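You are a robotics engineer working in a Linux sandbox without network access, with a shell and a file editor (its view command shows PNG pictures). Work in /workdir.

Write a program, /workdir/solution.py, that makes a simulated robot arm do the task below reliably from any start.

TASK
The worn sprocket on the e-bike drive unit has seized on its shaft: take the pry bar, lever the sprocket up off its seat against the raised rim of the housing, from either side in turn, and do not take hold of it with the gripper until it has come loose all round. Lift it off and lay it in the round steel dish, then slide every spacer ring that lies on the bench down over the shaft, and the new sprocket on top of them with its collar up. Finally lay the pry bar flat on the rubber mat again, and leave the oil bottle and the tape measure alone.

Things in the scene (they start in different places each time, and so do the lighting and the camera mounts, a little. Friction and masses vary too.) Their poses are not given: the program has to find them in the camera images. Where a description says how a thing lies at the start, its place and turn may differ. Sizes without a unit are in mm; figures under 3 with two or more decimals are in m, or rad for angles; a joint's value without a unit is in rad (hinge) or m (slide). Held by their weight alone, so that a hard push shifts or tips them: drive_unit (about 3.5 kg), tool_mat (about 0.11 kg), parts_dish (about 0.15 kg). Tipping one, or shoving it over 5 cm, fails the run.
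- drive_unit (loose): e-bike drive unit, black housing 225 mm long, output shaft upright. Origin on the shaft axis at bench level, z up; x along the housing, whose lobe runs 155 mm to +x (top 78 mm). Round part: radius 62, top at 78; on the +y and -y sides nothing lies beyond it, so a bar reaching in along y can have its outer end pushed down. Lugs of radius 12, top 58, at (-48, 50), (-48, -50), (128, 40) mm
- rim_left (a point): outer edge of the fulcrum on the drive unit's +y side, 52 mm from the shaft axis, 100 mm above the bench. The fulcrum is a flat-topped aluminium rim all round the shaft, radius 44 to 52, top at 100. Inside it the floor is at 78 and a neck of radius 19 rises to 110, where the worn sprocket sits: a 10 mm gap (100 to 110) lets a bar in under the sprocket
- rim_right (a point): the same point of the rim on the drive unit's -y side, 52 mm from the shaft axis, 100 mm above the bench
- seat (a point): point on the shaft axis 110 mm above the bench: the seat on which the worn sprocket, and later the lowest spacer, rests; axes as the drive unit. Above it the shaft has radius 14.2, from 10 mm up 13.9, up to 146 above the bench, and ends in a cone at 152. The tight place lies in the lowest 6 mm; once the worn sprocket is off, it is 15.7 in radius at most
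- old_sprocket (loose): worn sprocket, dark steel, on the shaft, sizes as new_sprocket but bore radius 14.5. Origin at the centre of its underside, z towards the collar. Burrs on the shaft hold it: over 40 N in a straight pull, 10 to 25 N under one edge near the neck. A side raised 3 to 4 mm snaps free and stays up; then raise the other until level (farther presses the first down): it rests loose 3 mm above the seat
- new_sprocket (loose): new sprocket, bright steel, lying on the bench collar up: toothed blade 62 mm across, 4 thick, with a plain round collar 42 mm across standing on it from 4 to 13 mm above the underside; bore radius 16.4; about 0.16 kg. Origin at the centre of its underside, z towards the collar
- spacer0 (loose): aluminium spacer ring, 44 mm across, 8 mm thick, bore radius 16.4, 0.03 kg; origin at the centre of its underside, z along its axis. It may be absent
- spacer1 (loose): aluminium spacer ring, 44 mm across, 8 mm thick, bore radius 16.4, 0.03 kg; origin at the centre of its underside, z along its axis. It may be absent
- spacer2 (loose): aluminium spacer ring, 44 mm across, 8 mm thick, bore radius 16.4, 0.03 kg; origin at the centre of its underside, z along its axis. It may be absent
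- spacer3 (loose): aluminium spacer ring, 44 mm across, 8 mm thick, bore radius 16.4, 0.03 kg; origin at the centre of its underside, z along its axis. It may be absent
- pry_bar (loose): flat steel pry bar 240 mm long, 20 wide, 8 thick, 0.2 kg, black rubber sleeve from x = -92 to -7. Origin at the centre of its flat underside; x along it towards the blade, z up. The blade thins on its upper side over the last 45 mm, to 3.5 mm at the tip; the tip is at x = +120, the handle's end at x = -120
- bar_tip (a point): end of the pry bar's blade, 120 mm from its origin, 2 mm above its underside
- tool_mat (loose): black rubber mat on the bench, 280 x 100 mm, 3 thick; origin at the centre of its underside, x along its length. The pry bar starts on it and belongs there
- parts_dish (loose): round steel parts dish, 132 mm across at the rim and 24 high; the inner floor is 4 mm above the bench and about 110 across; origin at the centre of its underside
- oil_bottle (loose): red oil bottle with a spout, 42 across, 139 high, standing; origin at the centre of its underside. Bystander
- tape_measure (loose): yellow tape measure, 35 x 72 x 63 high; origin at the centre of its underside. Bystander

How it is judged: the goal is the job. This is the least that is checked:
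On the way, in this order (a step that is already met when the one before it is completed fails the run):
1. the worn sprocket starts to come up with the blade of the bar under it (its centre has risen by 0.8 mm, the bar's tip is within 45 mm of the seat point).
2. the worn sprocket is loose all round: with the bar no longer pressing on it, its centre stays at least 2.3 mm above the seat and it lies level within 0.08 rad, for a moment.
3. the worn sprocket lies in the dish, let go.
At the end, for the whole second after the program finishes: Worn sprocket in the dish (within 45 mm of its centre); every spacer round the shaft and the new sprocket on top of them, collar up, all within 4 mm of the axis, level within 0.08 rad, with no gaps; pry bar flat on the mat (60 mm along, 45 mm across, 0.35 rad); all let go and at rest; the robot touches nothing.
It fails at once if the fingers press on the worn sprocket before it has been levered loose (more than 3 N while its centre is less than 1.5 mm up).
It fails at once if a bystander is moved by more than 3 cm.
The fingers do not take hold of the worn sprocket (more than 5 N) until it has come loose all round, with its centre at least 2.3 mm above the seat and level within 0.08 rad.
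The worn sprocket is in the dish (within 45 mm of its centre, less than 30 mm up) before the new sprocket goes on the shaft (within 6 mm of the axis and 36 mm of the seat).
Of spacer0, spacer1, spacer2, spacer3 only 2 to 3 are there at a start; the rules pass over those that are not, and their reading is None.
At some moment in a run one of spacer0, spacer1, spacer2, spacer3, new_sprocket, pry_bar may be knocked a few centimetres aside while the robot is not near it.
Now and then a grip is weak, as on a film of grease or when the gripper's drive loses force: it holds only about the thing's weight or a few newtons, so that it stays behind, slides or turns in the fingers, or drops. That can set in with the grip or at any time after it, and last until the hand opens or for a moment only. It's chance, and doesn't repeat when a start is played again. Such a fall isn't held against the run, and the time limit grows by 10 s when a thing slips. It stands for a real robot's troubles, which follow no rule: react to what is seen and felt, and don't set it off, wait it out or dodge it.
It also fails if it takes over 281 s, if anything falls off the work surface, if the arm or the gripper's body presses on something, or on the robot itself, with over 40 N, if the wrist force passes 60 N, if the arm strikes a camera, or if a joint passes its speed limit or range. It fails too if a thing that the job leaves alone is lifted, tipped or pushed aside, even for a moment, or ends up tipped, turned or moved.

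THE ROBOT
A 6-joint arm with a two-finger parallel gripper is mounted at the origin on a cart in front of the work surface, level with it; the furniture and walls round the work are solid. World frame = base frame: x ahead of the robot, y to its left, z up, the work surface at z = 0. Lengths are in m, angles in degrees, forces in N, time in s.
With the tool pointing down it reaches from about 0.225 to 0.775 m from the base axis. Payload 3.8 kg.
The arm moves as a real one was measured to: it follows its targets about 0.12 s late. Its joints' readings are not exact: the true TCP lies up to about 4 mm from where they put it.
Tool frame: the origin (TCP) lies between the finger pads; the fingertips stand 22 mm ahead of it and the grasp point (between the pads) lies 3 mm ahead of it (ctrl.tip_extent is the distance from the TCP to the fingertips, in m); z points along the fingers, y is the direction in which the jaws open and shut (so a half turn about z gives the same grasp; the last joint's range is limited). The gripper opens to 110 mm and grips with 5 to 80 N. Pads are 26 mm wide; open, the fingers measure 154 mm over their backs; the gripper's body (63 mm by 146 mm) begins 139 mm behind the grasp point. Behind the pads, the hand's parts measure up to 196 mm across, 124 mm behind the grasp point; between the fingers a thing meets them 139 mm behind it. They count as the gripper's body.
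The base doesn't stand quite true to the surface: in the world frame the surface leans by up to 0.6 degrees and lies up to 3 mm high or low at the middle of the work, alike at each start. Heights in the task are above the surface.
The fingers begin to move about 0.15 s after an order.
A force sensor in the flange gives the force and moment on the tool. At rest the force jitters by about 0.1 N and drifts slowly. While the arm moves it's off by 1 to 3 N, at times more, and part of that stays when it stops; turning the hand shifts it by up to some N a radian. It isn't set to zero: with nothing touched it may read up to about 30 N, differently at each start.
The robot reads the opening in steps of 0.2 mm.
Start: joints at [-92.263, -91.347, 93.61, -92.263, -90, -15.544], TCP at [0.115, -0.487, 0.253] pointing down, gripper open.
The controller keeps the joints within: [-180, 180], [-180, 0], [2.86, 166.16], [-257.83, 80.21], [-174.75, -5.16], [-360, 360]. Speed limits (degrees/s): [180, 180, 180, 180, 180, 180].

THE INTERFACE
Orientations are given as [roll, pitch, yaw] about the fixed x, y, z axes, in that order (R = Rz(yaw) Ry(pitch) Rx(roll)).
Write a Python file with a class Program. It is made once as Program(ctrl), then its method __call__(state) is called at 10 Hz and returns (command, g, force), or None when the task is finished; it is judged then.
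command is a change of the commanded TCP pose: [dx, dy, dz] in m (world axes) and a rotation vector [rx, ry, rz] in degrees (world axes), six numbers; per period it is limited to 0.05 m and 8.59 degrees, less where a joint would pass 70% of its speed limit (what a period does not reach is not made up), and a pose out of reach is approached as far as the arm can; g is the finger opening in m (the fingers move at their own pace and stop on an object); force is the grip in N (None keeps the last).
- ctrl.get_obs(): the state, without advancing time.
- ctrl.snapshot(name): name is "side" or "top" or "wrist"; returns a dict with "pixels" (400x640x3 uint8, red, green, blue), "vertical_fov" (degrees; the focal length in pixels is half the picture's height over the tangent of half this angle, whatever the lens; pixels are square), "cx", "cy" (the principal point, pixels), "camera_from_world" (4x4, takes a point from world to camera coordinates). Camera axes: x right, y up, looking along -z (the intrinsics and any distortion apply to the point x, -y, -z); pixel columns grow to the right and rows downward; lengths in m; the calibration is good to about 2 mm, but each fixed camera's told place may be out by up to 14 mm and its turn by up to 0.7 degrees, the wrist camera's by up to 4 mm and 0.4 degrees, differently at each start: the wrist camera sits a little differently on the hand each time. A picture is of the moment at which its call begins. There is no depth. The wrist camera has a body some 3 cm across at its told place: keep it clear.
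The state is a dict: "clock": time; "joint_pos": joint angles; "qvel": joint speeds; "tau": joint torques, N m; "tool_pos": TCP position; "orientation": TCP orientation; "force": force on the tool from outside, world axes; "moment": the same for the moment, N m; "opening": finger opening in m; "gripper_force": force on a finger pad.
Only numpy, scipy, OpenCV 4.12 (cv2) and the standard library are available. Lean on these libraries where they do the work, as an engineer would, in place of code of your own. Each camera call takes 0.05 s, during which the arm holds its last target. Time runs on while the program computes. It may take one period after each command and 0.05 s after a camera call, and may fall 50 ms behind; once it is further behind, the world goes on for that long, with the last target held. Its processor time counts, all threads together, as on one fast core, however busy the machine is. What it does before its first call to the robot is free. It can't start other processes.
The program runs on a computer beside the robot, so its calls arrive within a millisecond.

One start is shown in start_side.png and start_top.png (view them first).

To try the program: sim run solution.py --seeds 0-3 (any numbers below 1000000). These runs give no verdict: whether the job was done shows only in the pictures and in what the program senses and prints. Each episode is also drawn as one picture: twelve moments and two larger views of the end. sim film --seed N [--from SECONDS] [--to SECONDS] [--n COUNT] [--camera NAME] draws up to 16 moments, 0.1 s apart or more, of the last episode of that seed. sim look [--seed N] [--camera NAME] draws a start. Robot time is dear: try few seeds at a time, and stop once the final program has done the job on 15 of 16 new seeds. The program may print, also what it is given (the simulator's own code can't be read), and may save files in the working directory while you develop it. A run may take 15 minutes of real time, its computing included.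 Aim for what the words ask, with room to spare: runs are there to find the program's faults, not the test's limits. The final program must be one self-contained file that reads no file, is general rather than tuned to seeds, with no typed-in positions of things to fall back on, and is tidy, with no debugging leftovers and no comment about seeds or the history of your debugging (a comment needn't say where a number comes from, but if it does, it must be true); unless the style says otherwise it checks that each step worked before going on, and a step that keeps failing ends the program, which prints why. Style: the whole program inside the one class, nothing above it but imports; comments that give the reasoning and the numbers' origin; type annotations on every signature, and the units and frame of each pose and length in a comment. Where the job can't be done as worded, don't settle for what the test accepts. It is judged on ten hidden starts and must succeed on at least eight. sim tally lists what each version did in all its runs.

View /workdir/start_side.png

View /workdir/start_top.png

```bash
cd /workdir; ls -la; sim --help; sim run --help; sim look --help; sim film --help; nproc; python3 -c "import numpy, scipy, cv2; print(numpy.__version__, scipy.__version__, cv2.__version__)"
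```

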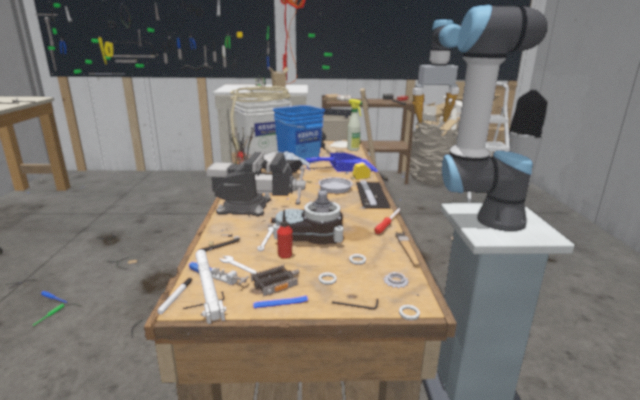

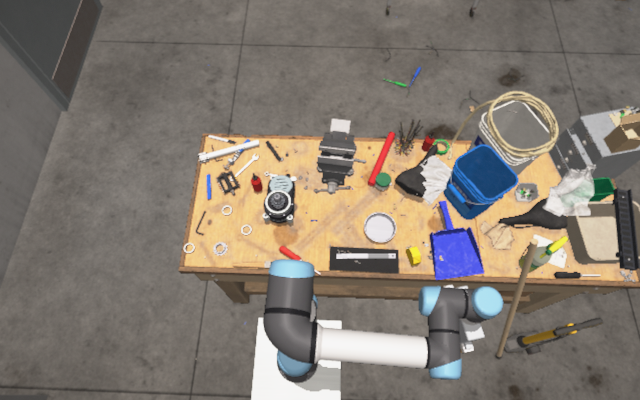

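```text
total 704
drwxr-xr-x  3 agent agent   4096 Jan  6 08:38 .
drwxr-xr-x 23 root  root    4096 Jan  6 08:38 ..
drwxr-xr-x  2 agent agent   4096 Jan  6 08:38 pics
-rw-r--r--  1 agent agent 366289 Jan  1  1970 start_side.png
-rw-r--r--  1 agent agent 337080 Jan  1  1970 start_top.png
usage: sim [-h] {run,look,film,tally} ...

positional arguments:
  {run,look,film,tally}

options:
  -h, --help            show this help message and exit
usage: sim run [-h] [--seeds SEEDS] [--film] program

positional arguments:
  program

options:
  -h, --help     show this help message and exit
  --seeds SEEDS
  --film
usage: sim look [-h] [--seed SEED] [--camera CAMERA]

options:
  -h, --help       show this help message and exit
  --seed SEED
  --camera CAMERA
usage: sim film [-h] [--seed SEED] [--from START] [--to STOP] [--n N]
                [--camera CAMERA]

options:
  -h, --help       show this help message and exit
  --seed SEED
  --from START
  --to STOP
  --n N
  --camera CAMERA
4
2.3.5 1.16.1 4.12.0
```

```bash
cd /workdir; for s in 0 1 2 3 4 5; do sim look --seed $s --camera top; done; sim look --seed 0 --camera wrist; sim look --seed 0; ls -la pics; sim tally
```

```text
picture: /workdir/pics/look_1.png
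picture: /workdir/pics/look_2.png
picture: /workdir/pics/look_3.png
picture: /workdir/pics/look_4.png
picture: /workdir/pics/look_5.png
picture: /workdir/pics/look_6.png
picture: /workdir/pics/look_7.png
picture: /workdir/pics/look_8.png
total 2640
drwxr-xr-x 2 agent agent   4096 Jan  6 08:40 .
drwxr-xr-x 3 agent agent   4096 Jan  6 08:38 ..
-rw-r--r-- 1 agent agent 339080 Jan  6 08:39 look_1.png
-rw-r--r-- 1 agent agent 341473 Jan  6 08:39 look_2.png
-rw-r--r-- 1 agent agent 342070 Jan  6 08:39 look_3.png
-rw-r--r-- 1 agent agent 338340 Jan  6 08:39 look_4.png
-rw-r--r-- 1 agent agent 335839 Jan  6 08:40 look_5.png
-rw-r--r-- 1 agent agent 336258 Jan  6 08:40 look_6.png
-rw-r--r-- 1 agent agent 277356 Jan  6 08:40 look_7.png
-rw-r--r-- 1 agent agent 369207 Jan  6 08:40 look_8.png
no runs yet
```

```bash
cd /workdir; python3 -c "
import cv2,numpy as np
ims=[cv2.resize(cv2.imread(f'pics/look_{i}.png')[115:295,165:465],None,fx=3,fy=3,interpolation=cv2.INTER_CUBIC) for i in range(1,7)]
cv2.imwrite('m.png',np.vstack([np.hstack(ims[i:i+2]) for i in (0,2,4)]))"
```

View /workdir/m.png

View /workdir/pics/look_7.png

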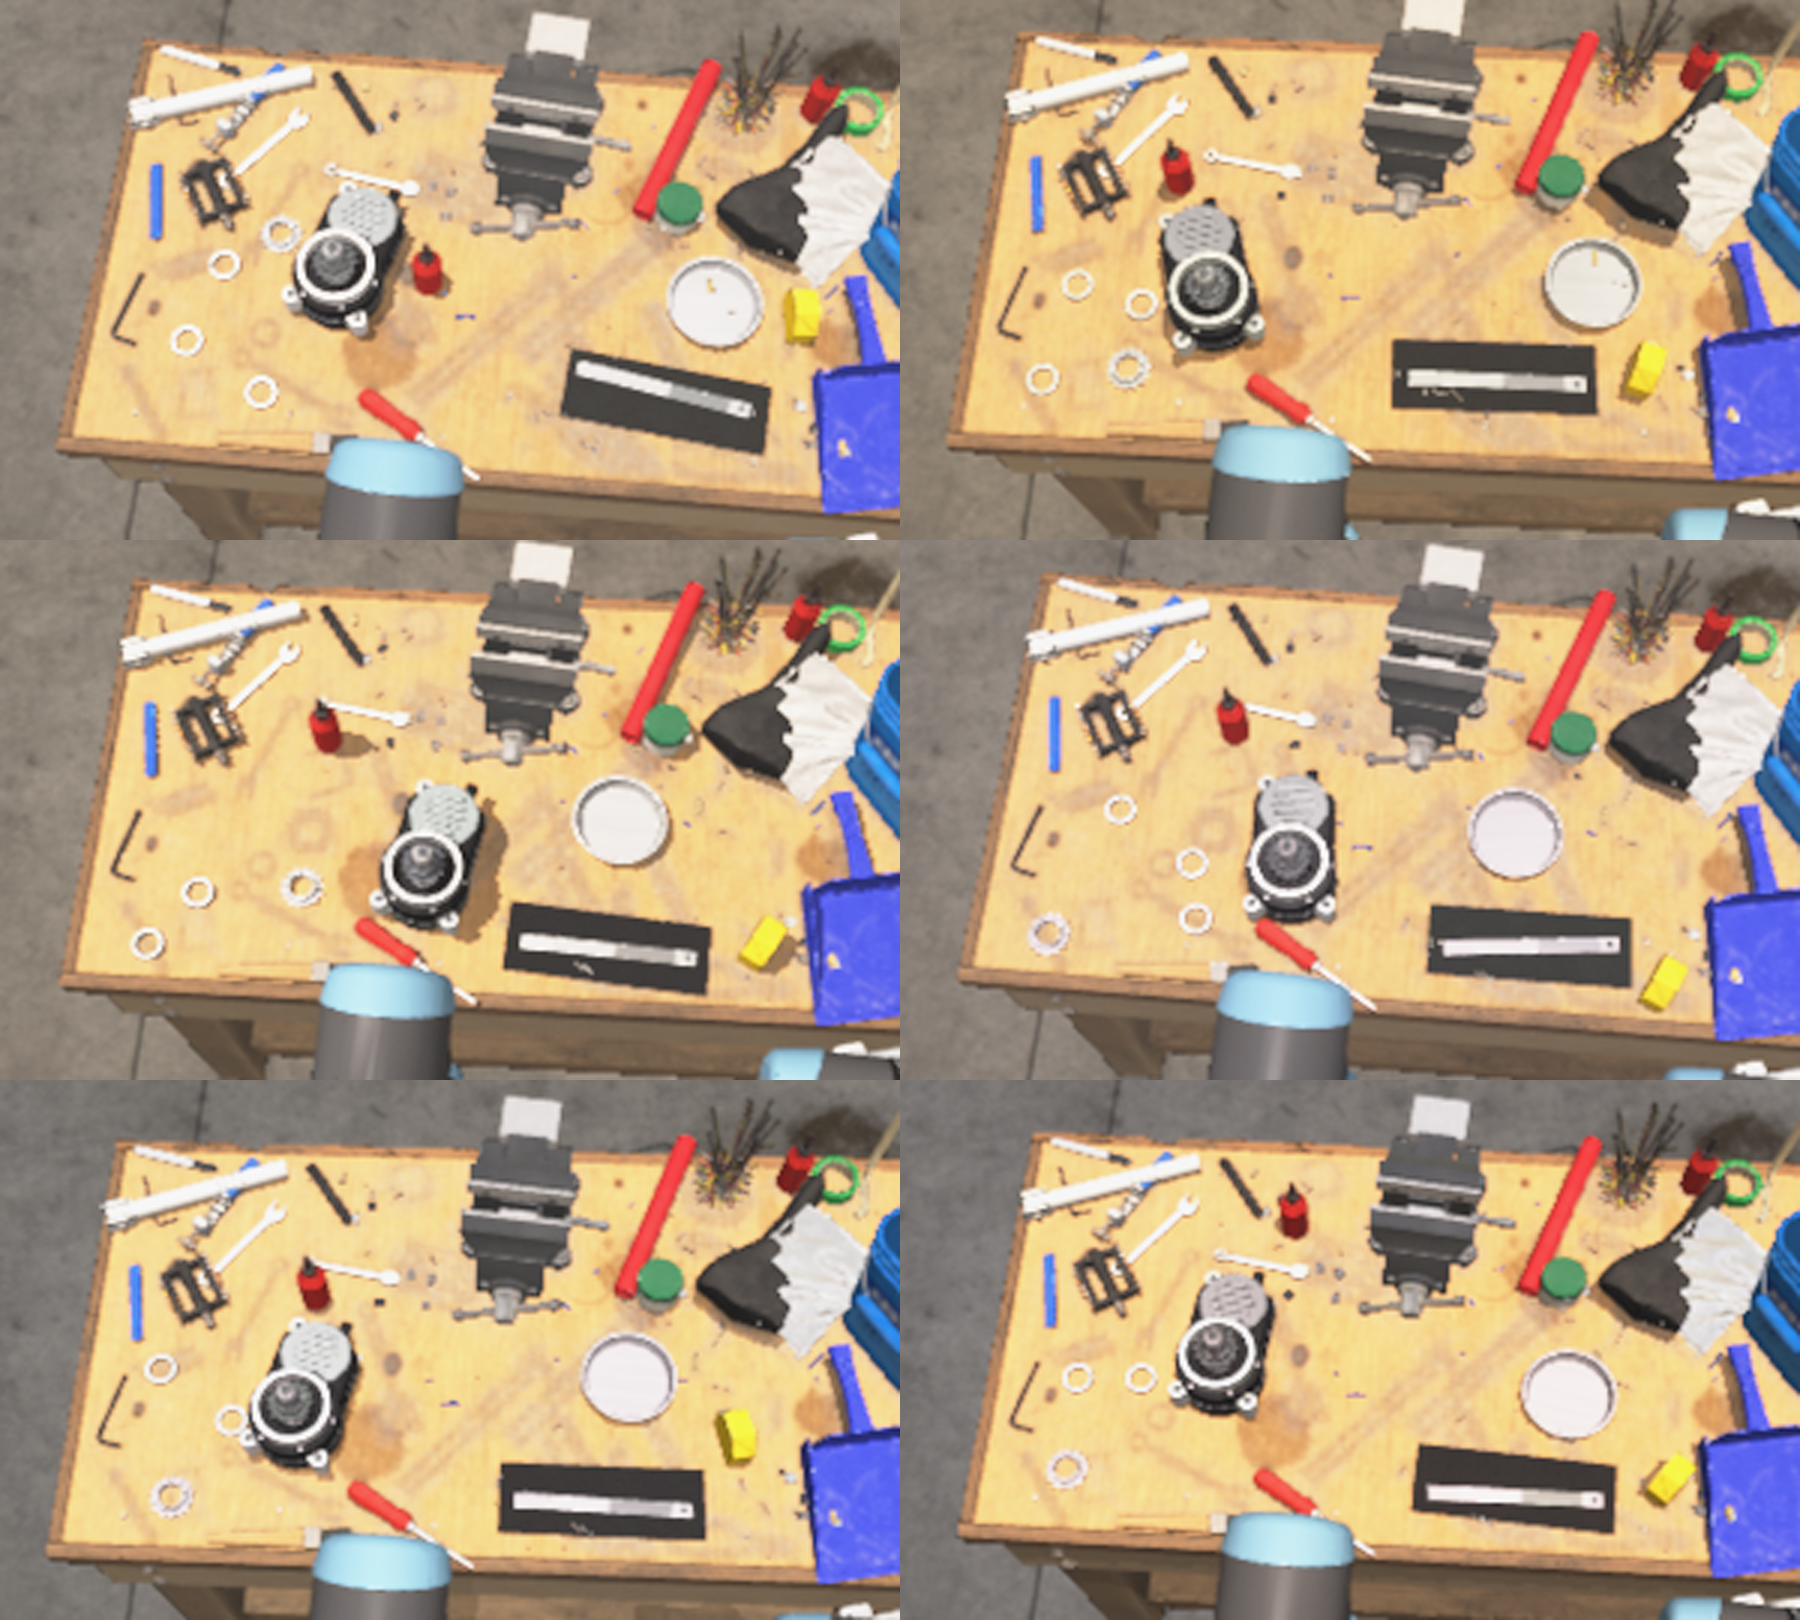

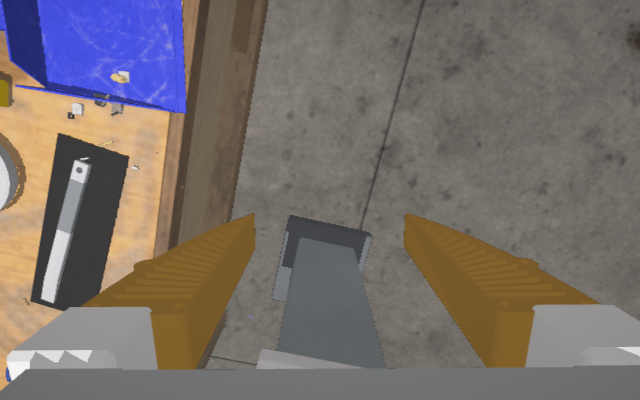

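```bash
cd /workdir; mkdir -p d; cat > ex1.py <<'E'
import numpy as np, cv2, pickle, time
from scipy.spatial.transform import Rotation as Rot
class Program:
    def __init__(s, ctrl):
        s.c=ctrl; s.gen=s.run(); s.g=0.11; s.log=[]; s.snaps=[]
    def __call__(s, st):
        s.st=st; s.log.append(st)
        try: return next(s.gen)
        except StopIteration:
            pickle.dump((s.log,s.snaps),open('d/ex1_%d.pkl'%int(abs(s.log[0]['force'][0])*1000),'wb')); return None
    def go(s,p,R,v=0.25):
        p=np.array(p); rv=(R*s.R.inv()).as_rotvec(degrees=True); d=p-s.p
        n=int(max(np.linalg.norm(d)/v,np.linalg.norm(rv)/50,0.3)*15)
        w=np.diff(0.5-0.5*np.cos(np.linspace(0,np.pi,n+1)))
        for k in w: yield np.r_[d*k,rv*k],s.g,20
        s.p=p;s.R=R
        for i in range(6): yield np.zeros(6),s.g,20
    def snap(s,n):
        d=s.c.snapshot(n); d['name']=n; d['st']=s.st; s.snaps.append(d)
    def run(s):
        np.set_printoptions(precision=4,suppress=True)
        print(s.st, s.c.tip_extent, [a for a in dir(s.c) if a[0]!='_'])
        s.p=np.array(s.st['tool_pos']); s.R=Rot.from_euler('xyz',s.st['orientation'],degrees=True)
        for n in ('top','side','wrist'):
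            s.snap(n); d=s.snaps[-1]; print(n,{k:v for k,v in d.items() if k not in('pixels','st')}); print(np.linalg.inv(d['camera_from_world']))
        T=np.eye(4);T[:3,:3]=s.R.as_matrix();T[:3,3]=s.p
        print('cam in tool',np.linalg.inv(T)@np.linalg.inv(d['camera_from_world']))
        R0=s.R
        y0=s.st['orientation'][2]
        D=lambda y:Rot.from_euler('xyz',[180,0,y],degrees=True)
        yw=round(y0/90)*90
        for p,y in (([.36,-.25,.25],yw),([.38,-.15,.12],yw),([.42,-.1,.25],yw),([.45,.08,.25],yw),([.45,.25,.25],yw),([.45,.25,.25],yw+90),([.45,.1,.25],yw+90)):
            yield from s.go(p,D(y))
            s.snap('wrist'); print(p,y,{k:np.round(v,4) for k,v in s.st.items()})
        s.snap('top');s.snap('side')
E
time sim run ex1.py --seeds 0; ls d
```

```text
seed 0: ran (15.4 s)
  peaks (forces smoothed over 0.04 s; joint_speed as a share of its limit): {'wrist_N': 1.53, 'joint_speed': 0.29}
  printed:
    {'clock': 0.0, 'joint_pos': array([-92.265 , -91.3471,  93.6126, -92.2629, -90.0002, -15.5476]), 'qvel': array([ 0.0697, -0.0255, -0.1041, -0.0562, -0.0654, -0.0119]), 'tau': array([  0.117 , -23.8456, -24.5431,  -2.8078,   0.0012,   0.0045]), 'tool_pos': array([ 0.1149, -0.4866,  0.2531]), 'orientation': array([179.9995,  -0.0025, 103.2826]), 'force': array([  5.3977,  10.0888, -16.8805]), 'moment': array([ 0.3352, -0.3474, -0.0995]), 'gripper_force': 0.0, 'opening': 0.11058000000000001} 0.022 ['PlanningError', 'get_obs', 'snapshot', 'tip_extent']
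    top {'vertical_fov': 50.26526694040564, 'cx': 317.05665721782276, 'cy': 199.1556954901525, 'camera_from_world': array([[ 0.0726, -0.9973,  0.0065, -0.0713],
           [ 0.9126,  0.069 ,  0.4029, -0.6001],
           [-0.4023, -0.0233,  0.9152, -1.5765],
           [ 0.    ,  0.    ,  0.    ,  1.    ]]), 'name': 'top'}
    [[ 0.0726  0.9126 -0.4023 -0.0813]
     [-0.9973  0.069  -0.0233 -0.0665]
     [ 0.0065  0.4029  0.9152  1.6851]
     [ 0.      0.      0.      1.    ]]
    side {'vertical_fov': 52.662350416036816, 'cx': 320.2564880129443, 'cy': 191.8085217011857, 'camera_from_world': array([[-1.    ,  0.0079, -0.0061,  0.5991],
           [-0.0085, -0.3486,  0.9372, -0.0891],
           [ 0.0052,  0.9372,  0.3487, -1.3186],
           [ 0.    ,  0.    ,  0.    ,  1.    ]]), 'name': 'side'}
    [[-1.     -0.0085  0.0052  0.6052]
     [ 0.0079 -0.3486  0.9372  1.2   ]
     [-0.0061  0.9372  0.3487  0.547 ]
     [ 0.      0.      0.      1.    ]]
    wrist {'vertical_fov': 65.10901087808656, 'cx': 319.02592432929185, 'cy': 194.63964693039287, 'camera_from_world': array([[-0.9731, -0.2303,  0.0009,  0.0046],
           [ 0.224 , -0.9473, -0.2289, -0.4574],
           [ 0.0535, -0.2225,  0.9735, -0.5729],
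           [ 0.    ,  0.    ,  0.    ,  1.    ]]), 'name': 'wrist'}
    [[-0.9731  0.224   0.0535  0.1376]
     [-0.2303 -0.9473 -0.2225 -0.5597]
     [ 0.0009 -0.2289  0.9735  0.453 ]
     [ 0.      0.      0.      1.    ]]
    cam in tool [[-0.0005 -0.9735 -0.2288 -0.0764]
     [-1.      0.0003  0.001   0.0053]
     [-0.0009  0.2288 -0.9735 -0.1999]
     [ 0.      0.      0.      1.    ]]
    [0.36, -0.25, 0.25] 90 {'clock': np.float64(2.75), 'joint_pos': array([ -52.5769, -100.0948,  101.8652,  -91.772 ,  -90.0002,   37.4219]), 'qvel': array([ 0.042 , -0.0095,  0.0207,  0.058 , -0.0328,  0.0062]), 'tau': array([  0.1112, -16.7478, -24.5588,  -2.7997,   0.0131,  -0.0053]), 'tool_pos': array([ 0.36, -0.25,  0.25]), 'orientation': array([179.9992,   0.0014,  90.0012]), 'force': array([  6.058 ,   9.6814, -17.2841]), 'moment': array([ 0.2779, -0.3752, -0.1038]), 'gripper_force': np.float64(0.0), 'opening': np.float64(0.11)}
    [0.38, -0.15, 0.12] 90 {'clock': np.float64(4.3), 'joint_pos': array([ -40.6864, -100.8174,  121.9197, -111.1018,  -90.0023,   49.3145]), 'qvel': array([-0.0881,  0.0389, -0.0122, -0.0546,  0.0646, -0.046 ]), 'tau': array([  0.1073, -14.662 , -23.0716,  -2.8014,   0.0089,   0.0156]), 'tool_pos': array([ 0.38, -0.15,  0.12]), 'orientation': array([-179.9982,    0.0014,   89.9991]), 'force': array([  6.5604,   9.7141, -16.6736]), 'moment': array([ 0.2945, -0.3877, -0.0983]), 'gripper_force': np.float64(0.0), 'opening': np.float64(0.11)}
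    [0.42, -0.1, 0.25] 90 {'clock': np.float64(5.75), 'joint_pos': array([ -31.4733, -101.0436,  102.6236,  -91.5809,  -90.0023,   58.5276]), 'qvel': array([ 0.0711, -0.0374, -0.0263,  0.0037,  0.0724, -0.0283]), 'tau': array([  0.1183, -15.9214, -24.5667,  -2.8054,   0.0045,  -0.0044]), 'tool_pos': array([ 0.42, -0.1 ,  0.25]), 'orientation': array([-179.9996,    0.0024,   89.9991]), 'force': array([  6.87  ,   9.6472, -17.6576]), 'moment': array([ 0.2977, -0.4061, -0.1164]), 'gripper_force': np.float64(0.0), 'opening': np.float64(0.11)}
    [0.45, 0.08, 0.25] 90 {'clock': np.float64(7.4), 'joint_pos': array([ -6.9683, -97.3976,  99.6115, -92.2127, -90.0023,  83.034 ]), 'qvel': array([-0.1153,  0.0776,  0.0273, -0.0285,  0.0725,  0.0462]), 'tau': array([  0.0842, -18.76  , -24.5587,  -2.8061,   0.0159,  -0.0078]), 'tool_pos': array([0.45, 0.08, 0.25]), 'orientation': array([-179.9986,    0.0021,   89.9977]), 'force': array([  6.5858,   9.4856, -17.0094]), 'moment': array([ 0.292 , -0.3852, -0.1176]), 'gripper_force': np.float64(0.0), 'opening': np.float64(0.11)}
    [0.45, 0.25, 0.25] 90 {'clock': np.float64(9.05), 'joint_pos': array([ 13.9655, -89.2604,  91.9845, -92.7229, -90.0023, 103.9657]), 'qvel': array([ 0.0209,  0.0169, -0.028 ,  0.1015,  0.0275, -0.042 ]), 'tau': array([  0.0899, -25.2339, -24.5626,  -2.8104,   0.0311,   0.0031]), 'tool_pos': array([0.45, 0.25, 0.25]), 'orientation': array([-179.9994,    0.0025,   89.9998]), 'force': array([  6.7259,   9.3205, -17.2673]), 'moment': array([ 0.2806, -0.4009, -0.1045]), 'gripper_force': np.float64(0.0), 'opening': np.float64(0.11)}
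    [0.45, 0.25, 0.25] 180 {'clock': np.float64(12.4), 'joint_pos': array([ 13.9662, -89.2625,  91.9907, -92.7284, -90.0009,  13.9669]), 'qvel': array([-0.0033, -0.02  ,  0.0694,  0.0031,  0.0634, -0.0198]), 'tau': array([  0.0737, -25.2512, -24.5738,  -2.824 ,   0.0048,  -0.0083]), 'tool_pos': array([0.45, 0.25, 0.25]), 'orientation': array([-179.9992,    0.0004,  179.9993]), 'force': array([ -2.3606,   5.8255, -17.1505]), 'moment': array([ 0.3773,  0.0234, -0.0426]), 'gripper_force': np.float64(0.0), 'opening': np.float64(0.11)}
    [0.45, 0.1, 0.25] 180 {'clock': np.float64(13.95), 'joint_pos': array([ -4.3728, -96.8386,  99.1295, -92.2932, -90.0016,  -4.3708]), 'qvel': array([-0.024 ,  0.0247, -0.0436, -0.1401,  0.0348,  0.1494]), 'tau': array([  0.0868, -19.1819, -24.568 ,  -2.8139,   0.0082,  -0.0173]), 'tool_pos': array([0.45, 0.1 , 0.25]), 'orientation': array([-179.9982,    0.0021,  179.9979]), 'force': array([ -3.017 ,   6.4534, -17.0488]), 'moment': array([ 0.3716,  0.0428, -0.0445]), 'gripper_force': np.float64(0.0), 'opening': np.float64(0.11)}
seed 0 drawn, picture: /workdir/pics/film_1_0.png
1 run
ex1_5397.pkl

real	0m38.486s
user	0m0.030s
sys	0m0.004s
```

```bash
cd /workdir; python3 -c "
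import cv2,numpy as np,pickle
l,s=pickle.load(open('d/ex1_5397.pkl','rb'))
ims=[cv2.resize(d['pixels'][...,::-1],None,fx=1.5,fy=1.5,interpolation=cv2.INTER_CUBIC) for d in s[3:11]]
cv2.imwrite('m.png',np.vstack([np.hstack(ims[i:i+2]) for i in (0,2,4)]))
from scipy.spatial.transform import Rotation as R
np.set_printoptions(precision=5,suppress=True)
for d in s[2:10]:
  T=np.eye(4);T[:3,:3]=R.from_euler('xyz',d['st']['orientation'],degrees=True).as_matrix();T[:3,3]=d['st']['tool_pos']
  print((np.linalg.inv(T)@np.linalg.inv(d['camera_from_world']))[:3].ravel())
"
```

View /workdir/m.png

View /workdir/pics/film_1_0.png

```text
[-0.00054 -0.97347 -0.22882 -0.07639 -1.       0.00032  0.001    0.00534
 -0.0009   0.22882 -0.97347 -0.19993]
[-0.00052 -0.97346 -0.22885 -0.07639 -1.       0.0003   0.00101  0.00532
 -0.00091  0.22885 -0.97346 -0.19991]
[-0.00056 -0.97346 -0.22885 -0.07639 -1.       0.00034  0.00097  0.00533
 -0.00087  0.22885 -0.97346 -0.19991]
[-0.00056 -0.97346 -0.22886 -0.07638 -1.       0.00034  0.00099  0.00533
 -0.00089  0.22887 -0.97346 -0.1999 ]
[-0.00058 -0.97346 -0.22886 -0.07638 -1.       0.00037  0.00098  0.00534
 -0.00087  0.22886 -0.97346 -0.19991]
[-0.00055 -0.97346 -0.22887 -0.07637 -1.       0.00033  0.00099  0.00534
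 -0.00089  0.22887 -0.97346 -0.19989]
[-0.00055 -0.97347 -0.22883 -0.07639 -1.       0.00033  0.00099  0.00532
 -0.00088  0.22883 -0.97347 -0.19992]
[-0.00057 -0.97346 -0.22886 -0.07636 -1.       0.00036  0.00098  0.00534
 -0.00087  0.22886 -0.97346 -0.19992]
```

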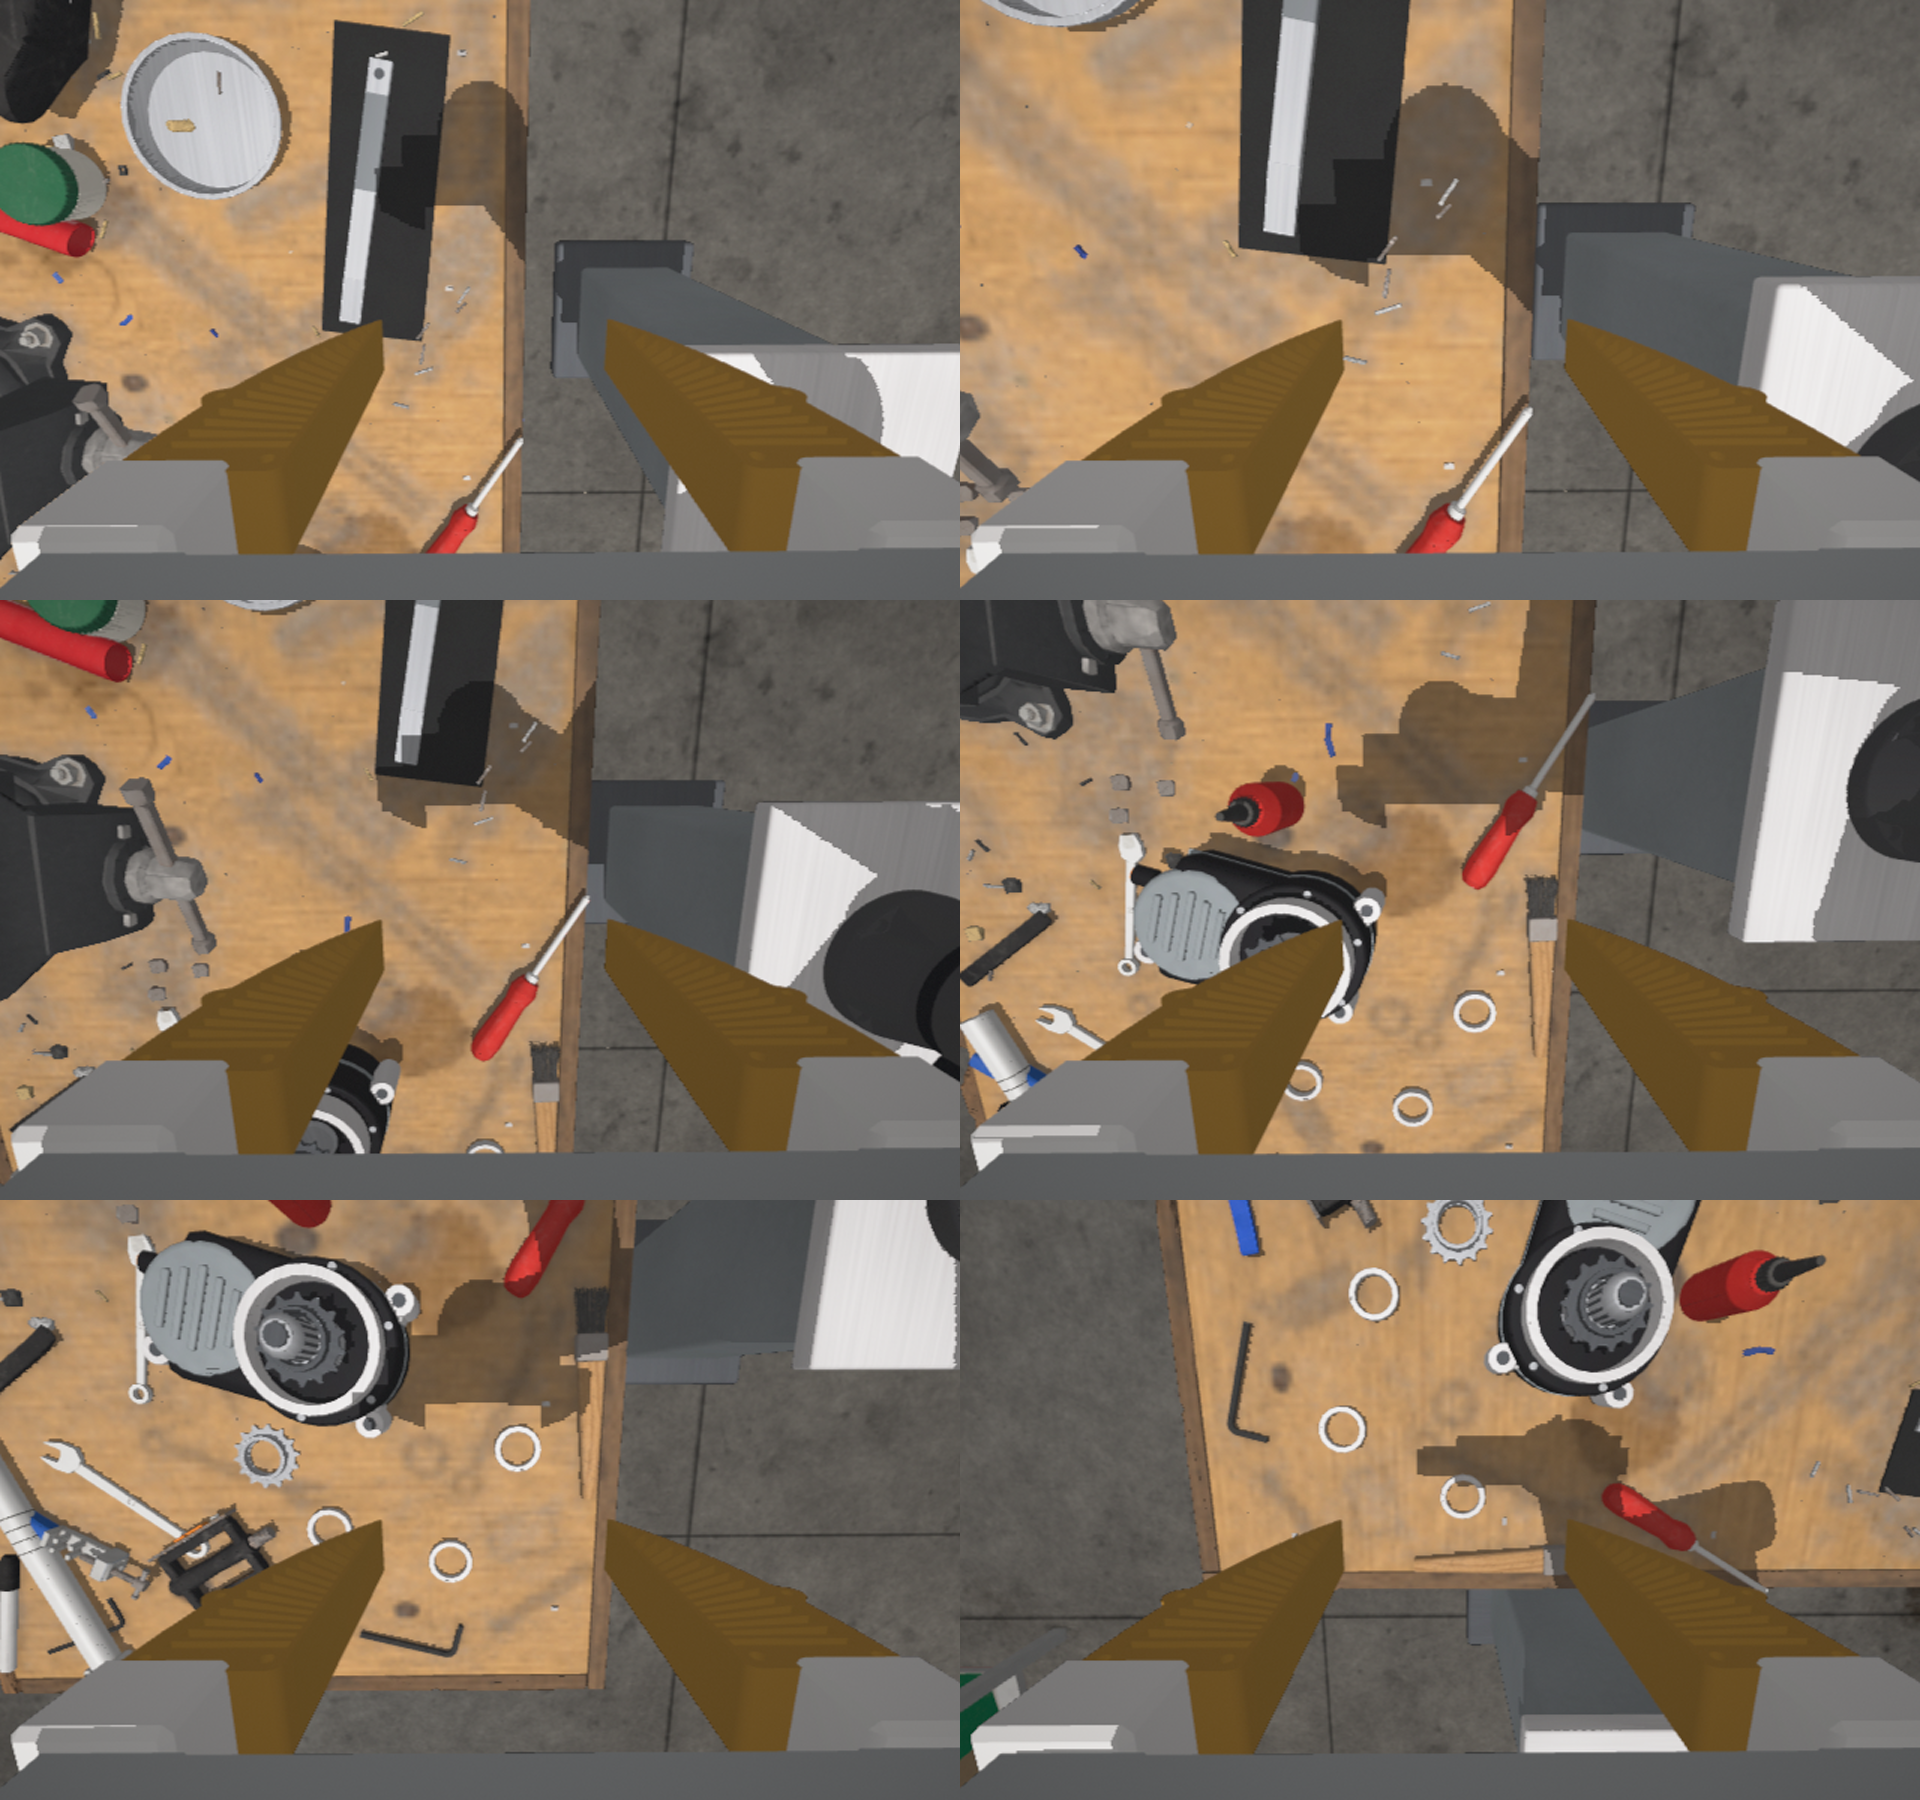

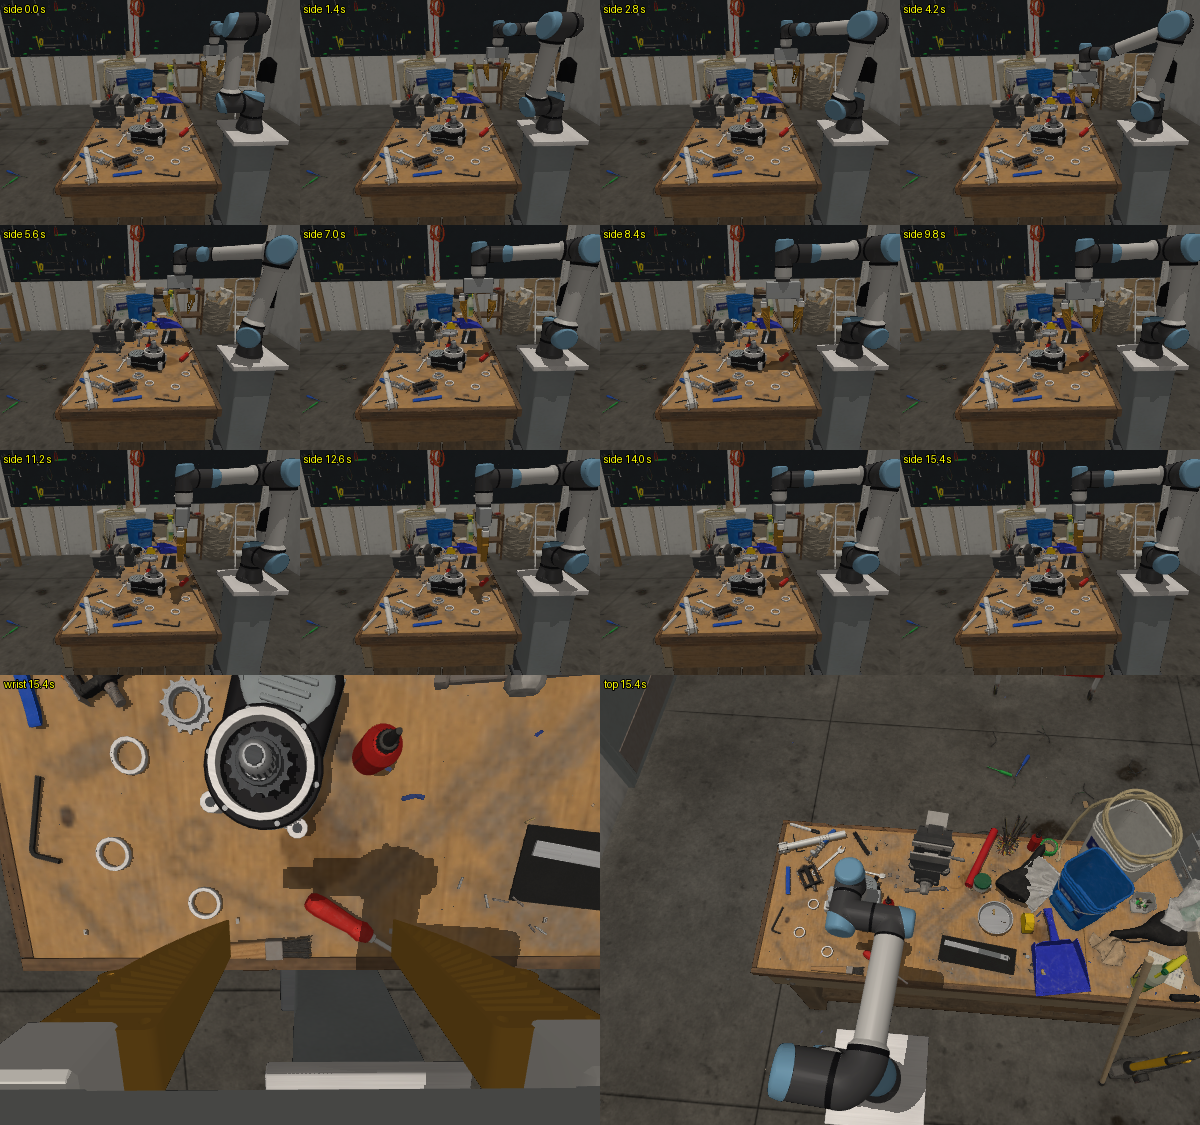

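```bash
cd /workdir; python3 -c "
import cv2,numpy as np,pickle
l,s=pickle.load(open('d/ex1_5397.pkl','rb'))
z=lambda i,x,y,w=200,h=160:cv2.resize(s[i]['pixels'][y:y+h,x:x+w,::-1],None,fx=4,fy=4,interpolation=cv2.INTER_NEAREST)
cv2.imwrite('m.png',np.vstack([np.hstack([z(4,220,170),z(7,110,10)]),np.hstack([z(7,150,140),z(3,130,20)])]))
for i,x,y in ((4,240,235),(4,240,222),(4,420,235),(4,100,100),(4,350,100),(4,215,130),(4,250,60),(3,245,90),(7,344,153),(7,219,48)): print(s[i]['pixels'][y,x])
"
for s in $(seq 6 17); do sim look --seed $s --camera top; done >/dev/null
python3 -c "
import cv2,numpy as np
ims=[cv2.resize(cv2.imread(f'pics/look_{i}.png')[115:295,165:465],None,fx=2,fy=2,interpolation=cv2.INTER_CUBIC) for i in range(9,21)]
cv2.imwrite('m2.png',np.vstack([np.hstack(ims[i:i+3]) for i in (0,3,6,9)]))"
```

View /workdir/m.png

View /workdir/m2.png

```text
[106  80  36]
[114  84  38]
[107  80  35]
[206 163 116]
[99 87 75]
[212 210 214]
[53 52 52]
[145 148 153]
[241 240 239]
[227 225 225]
```

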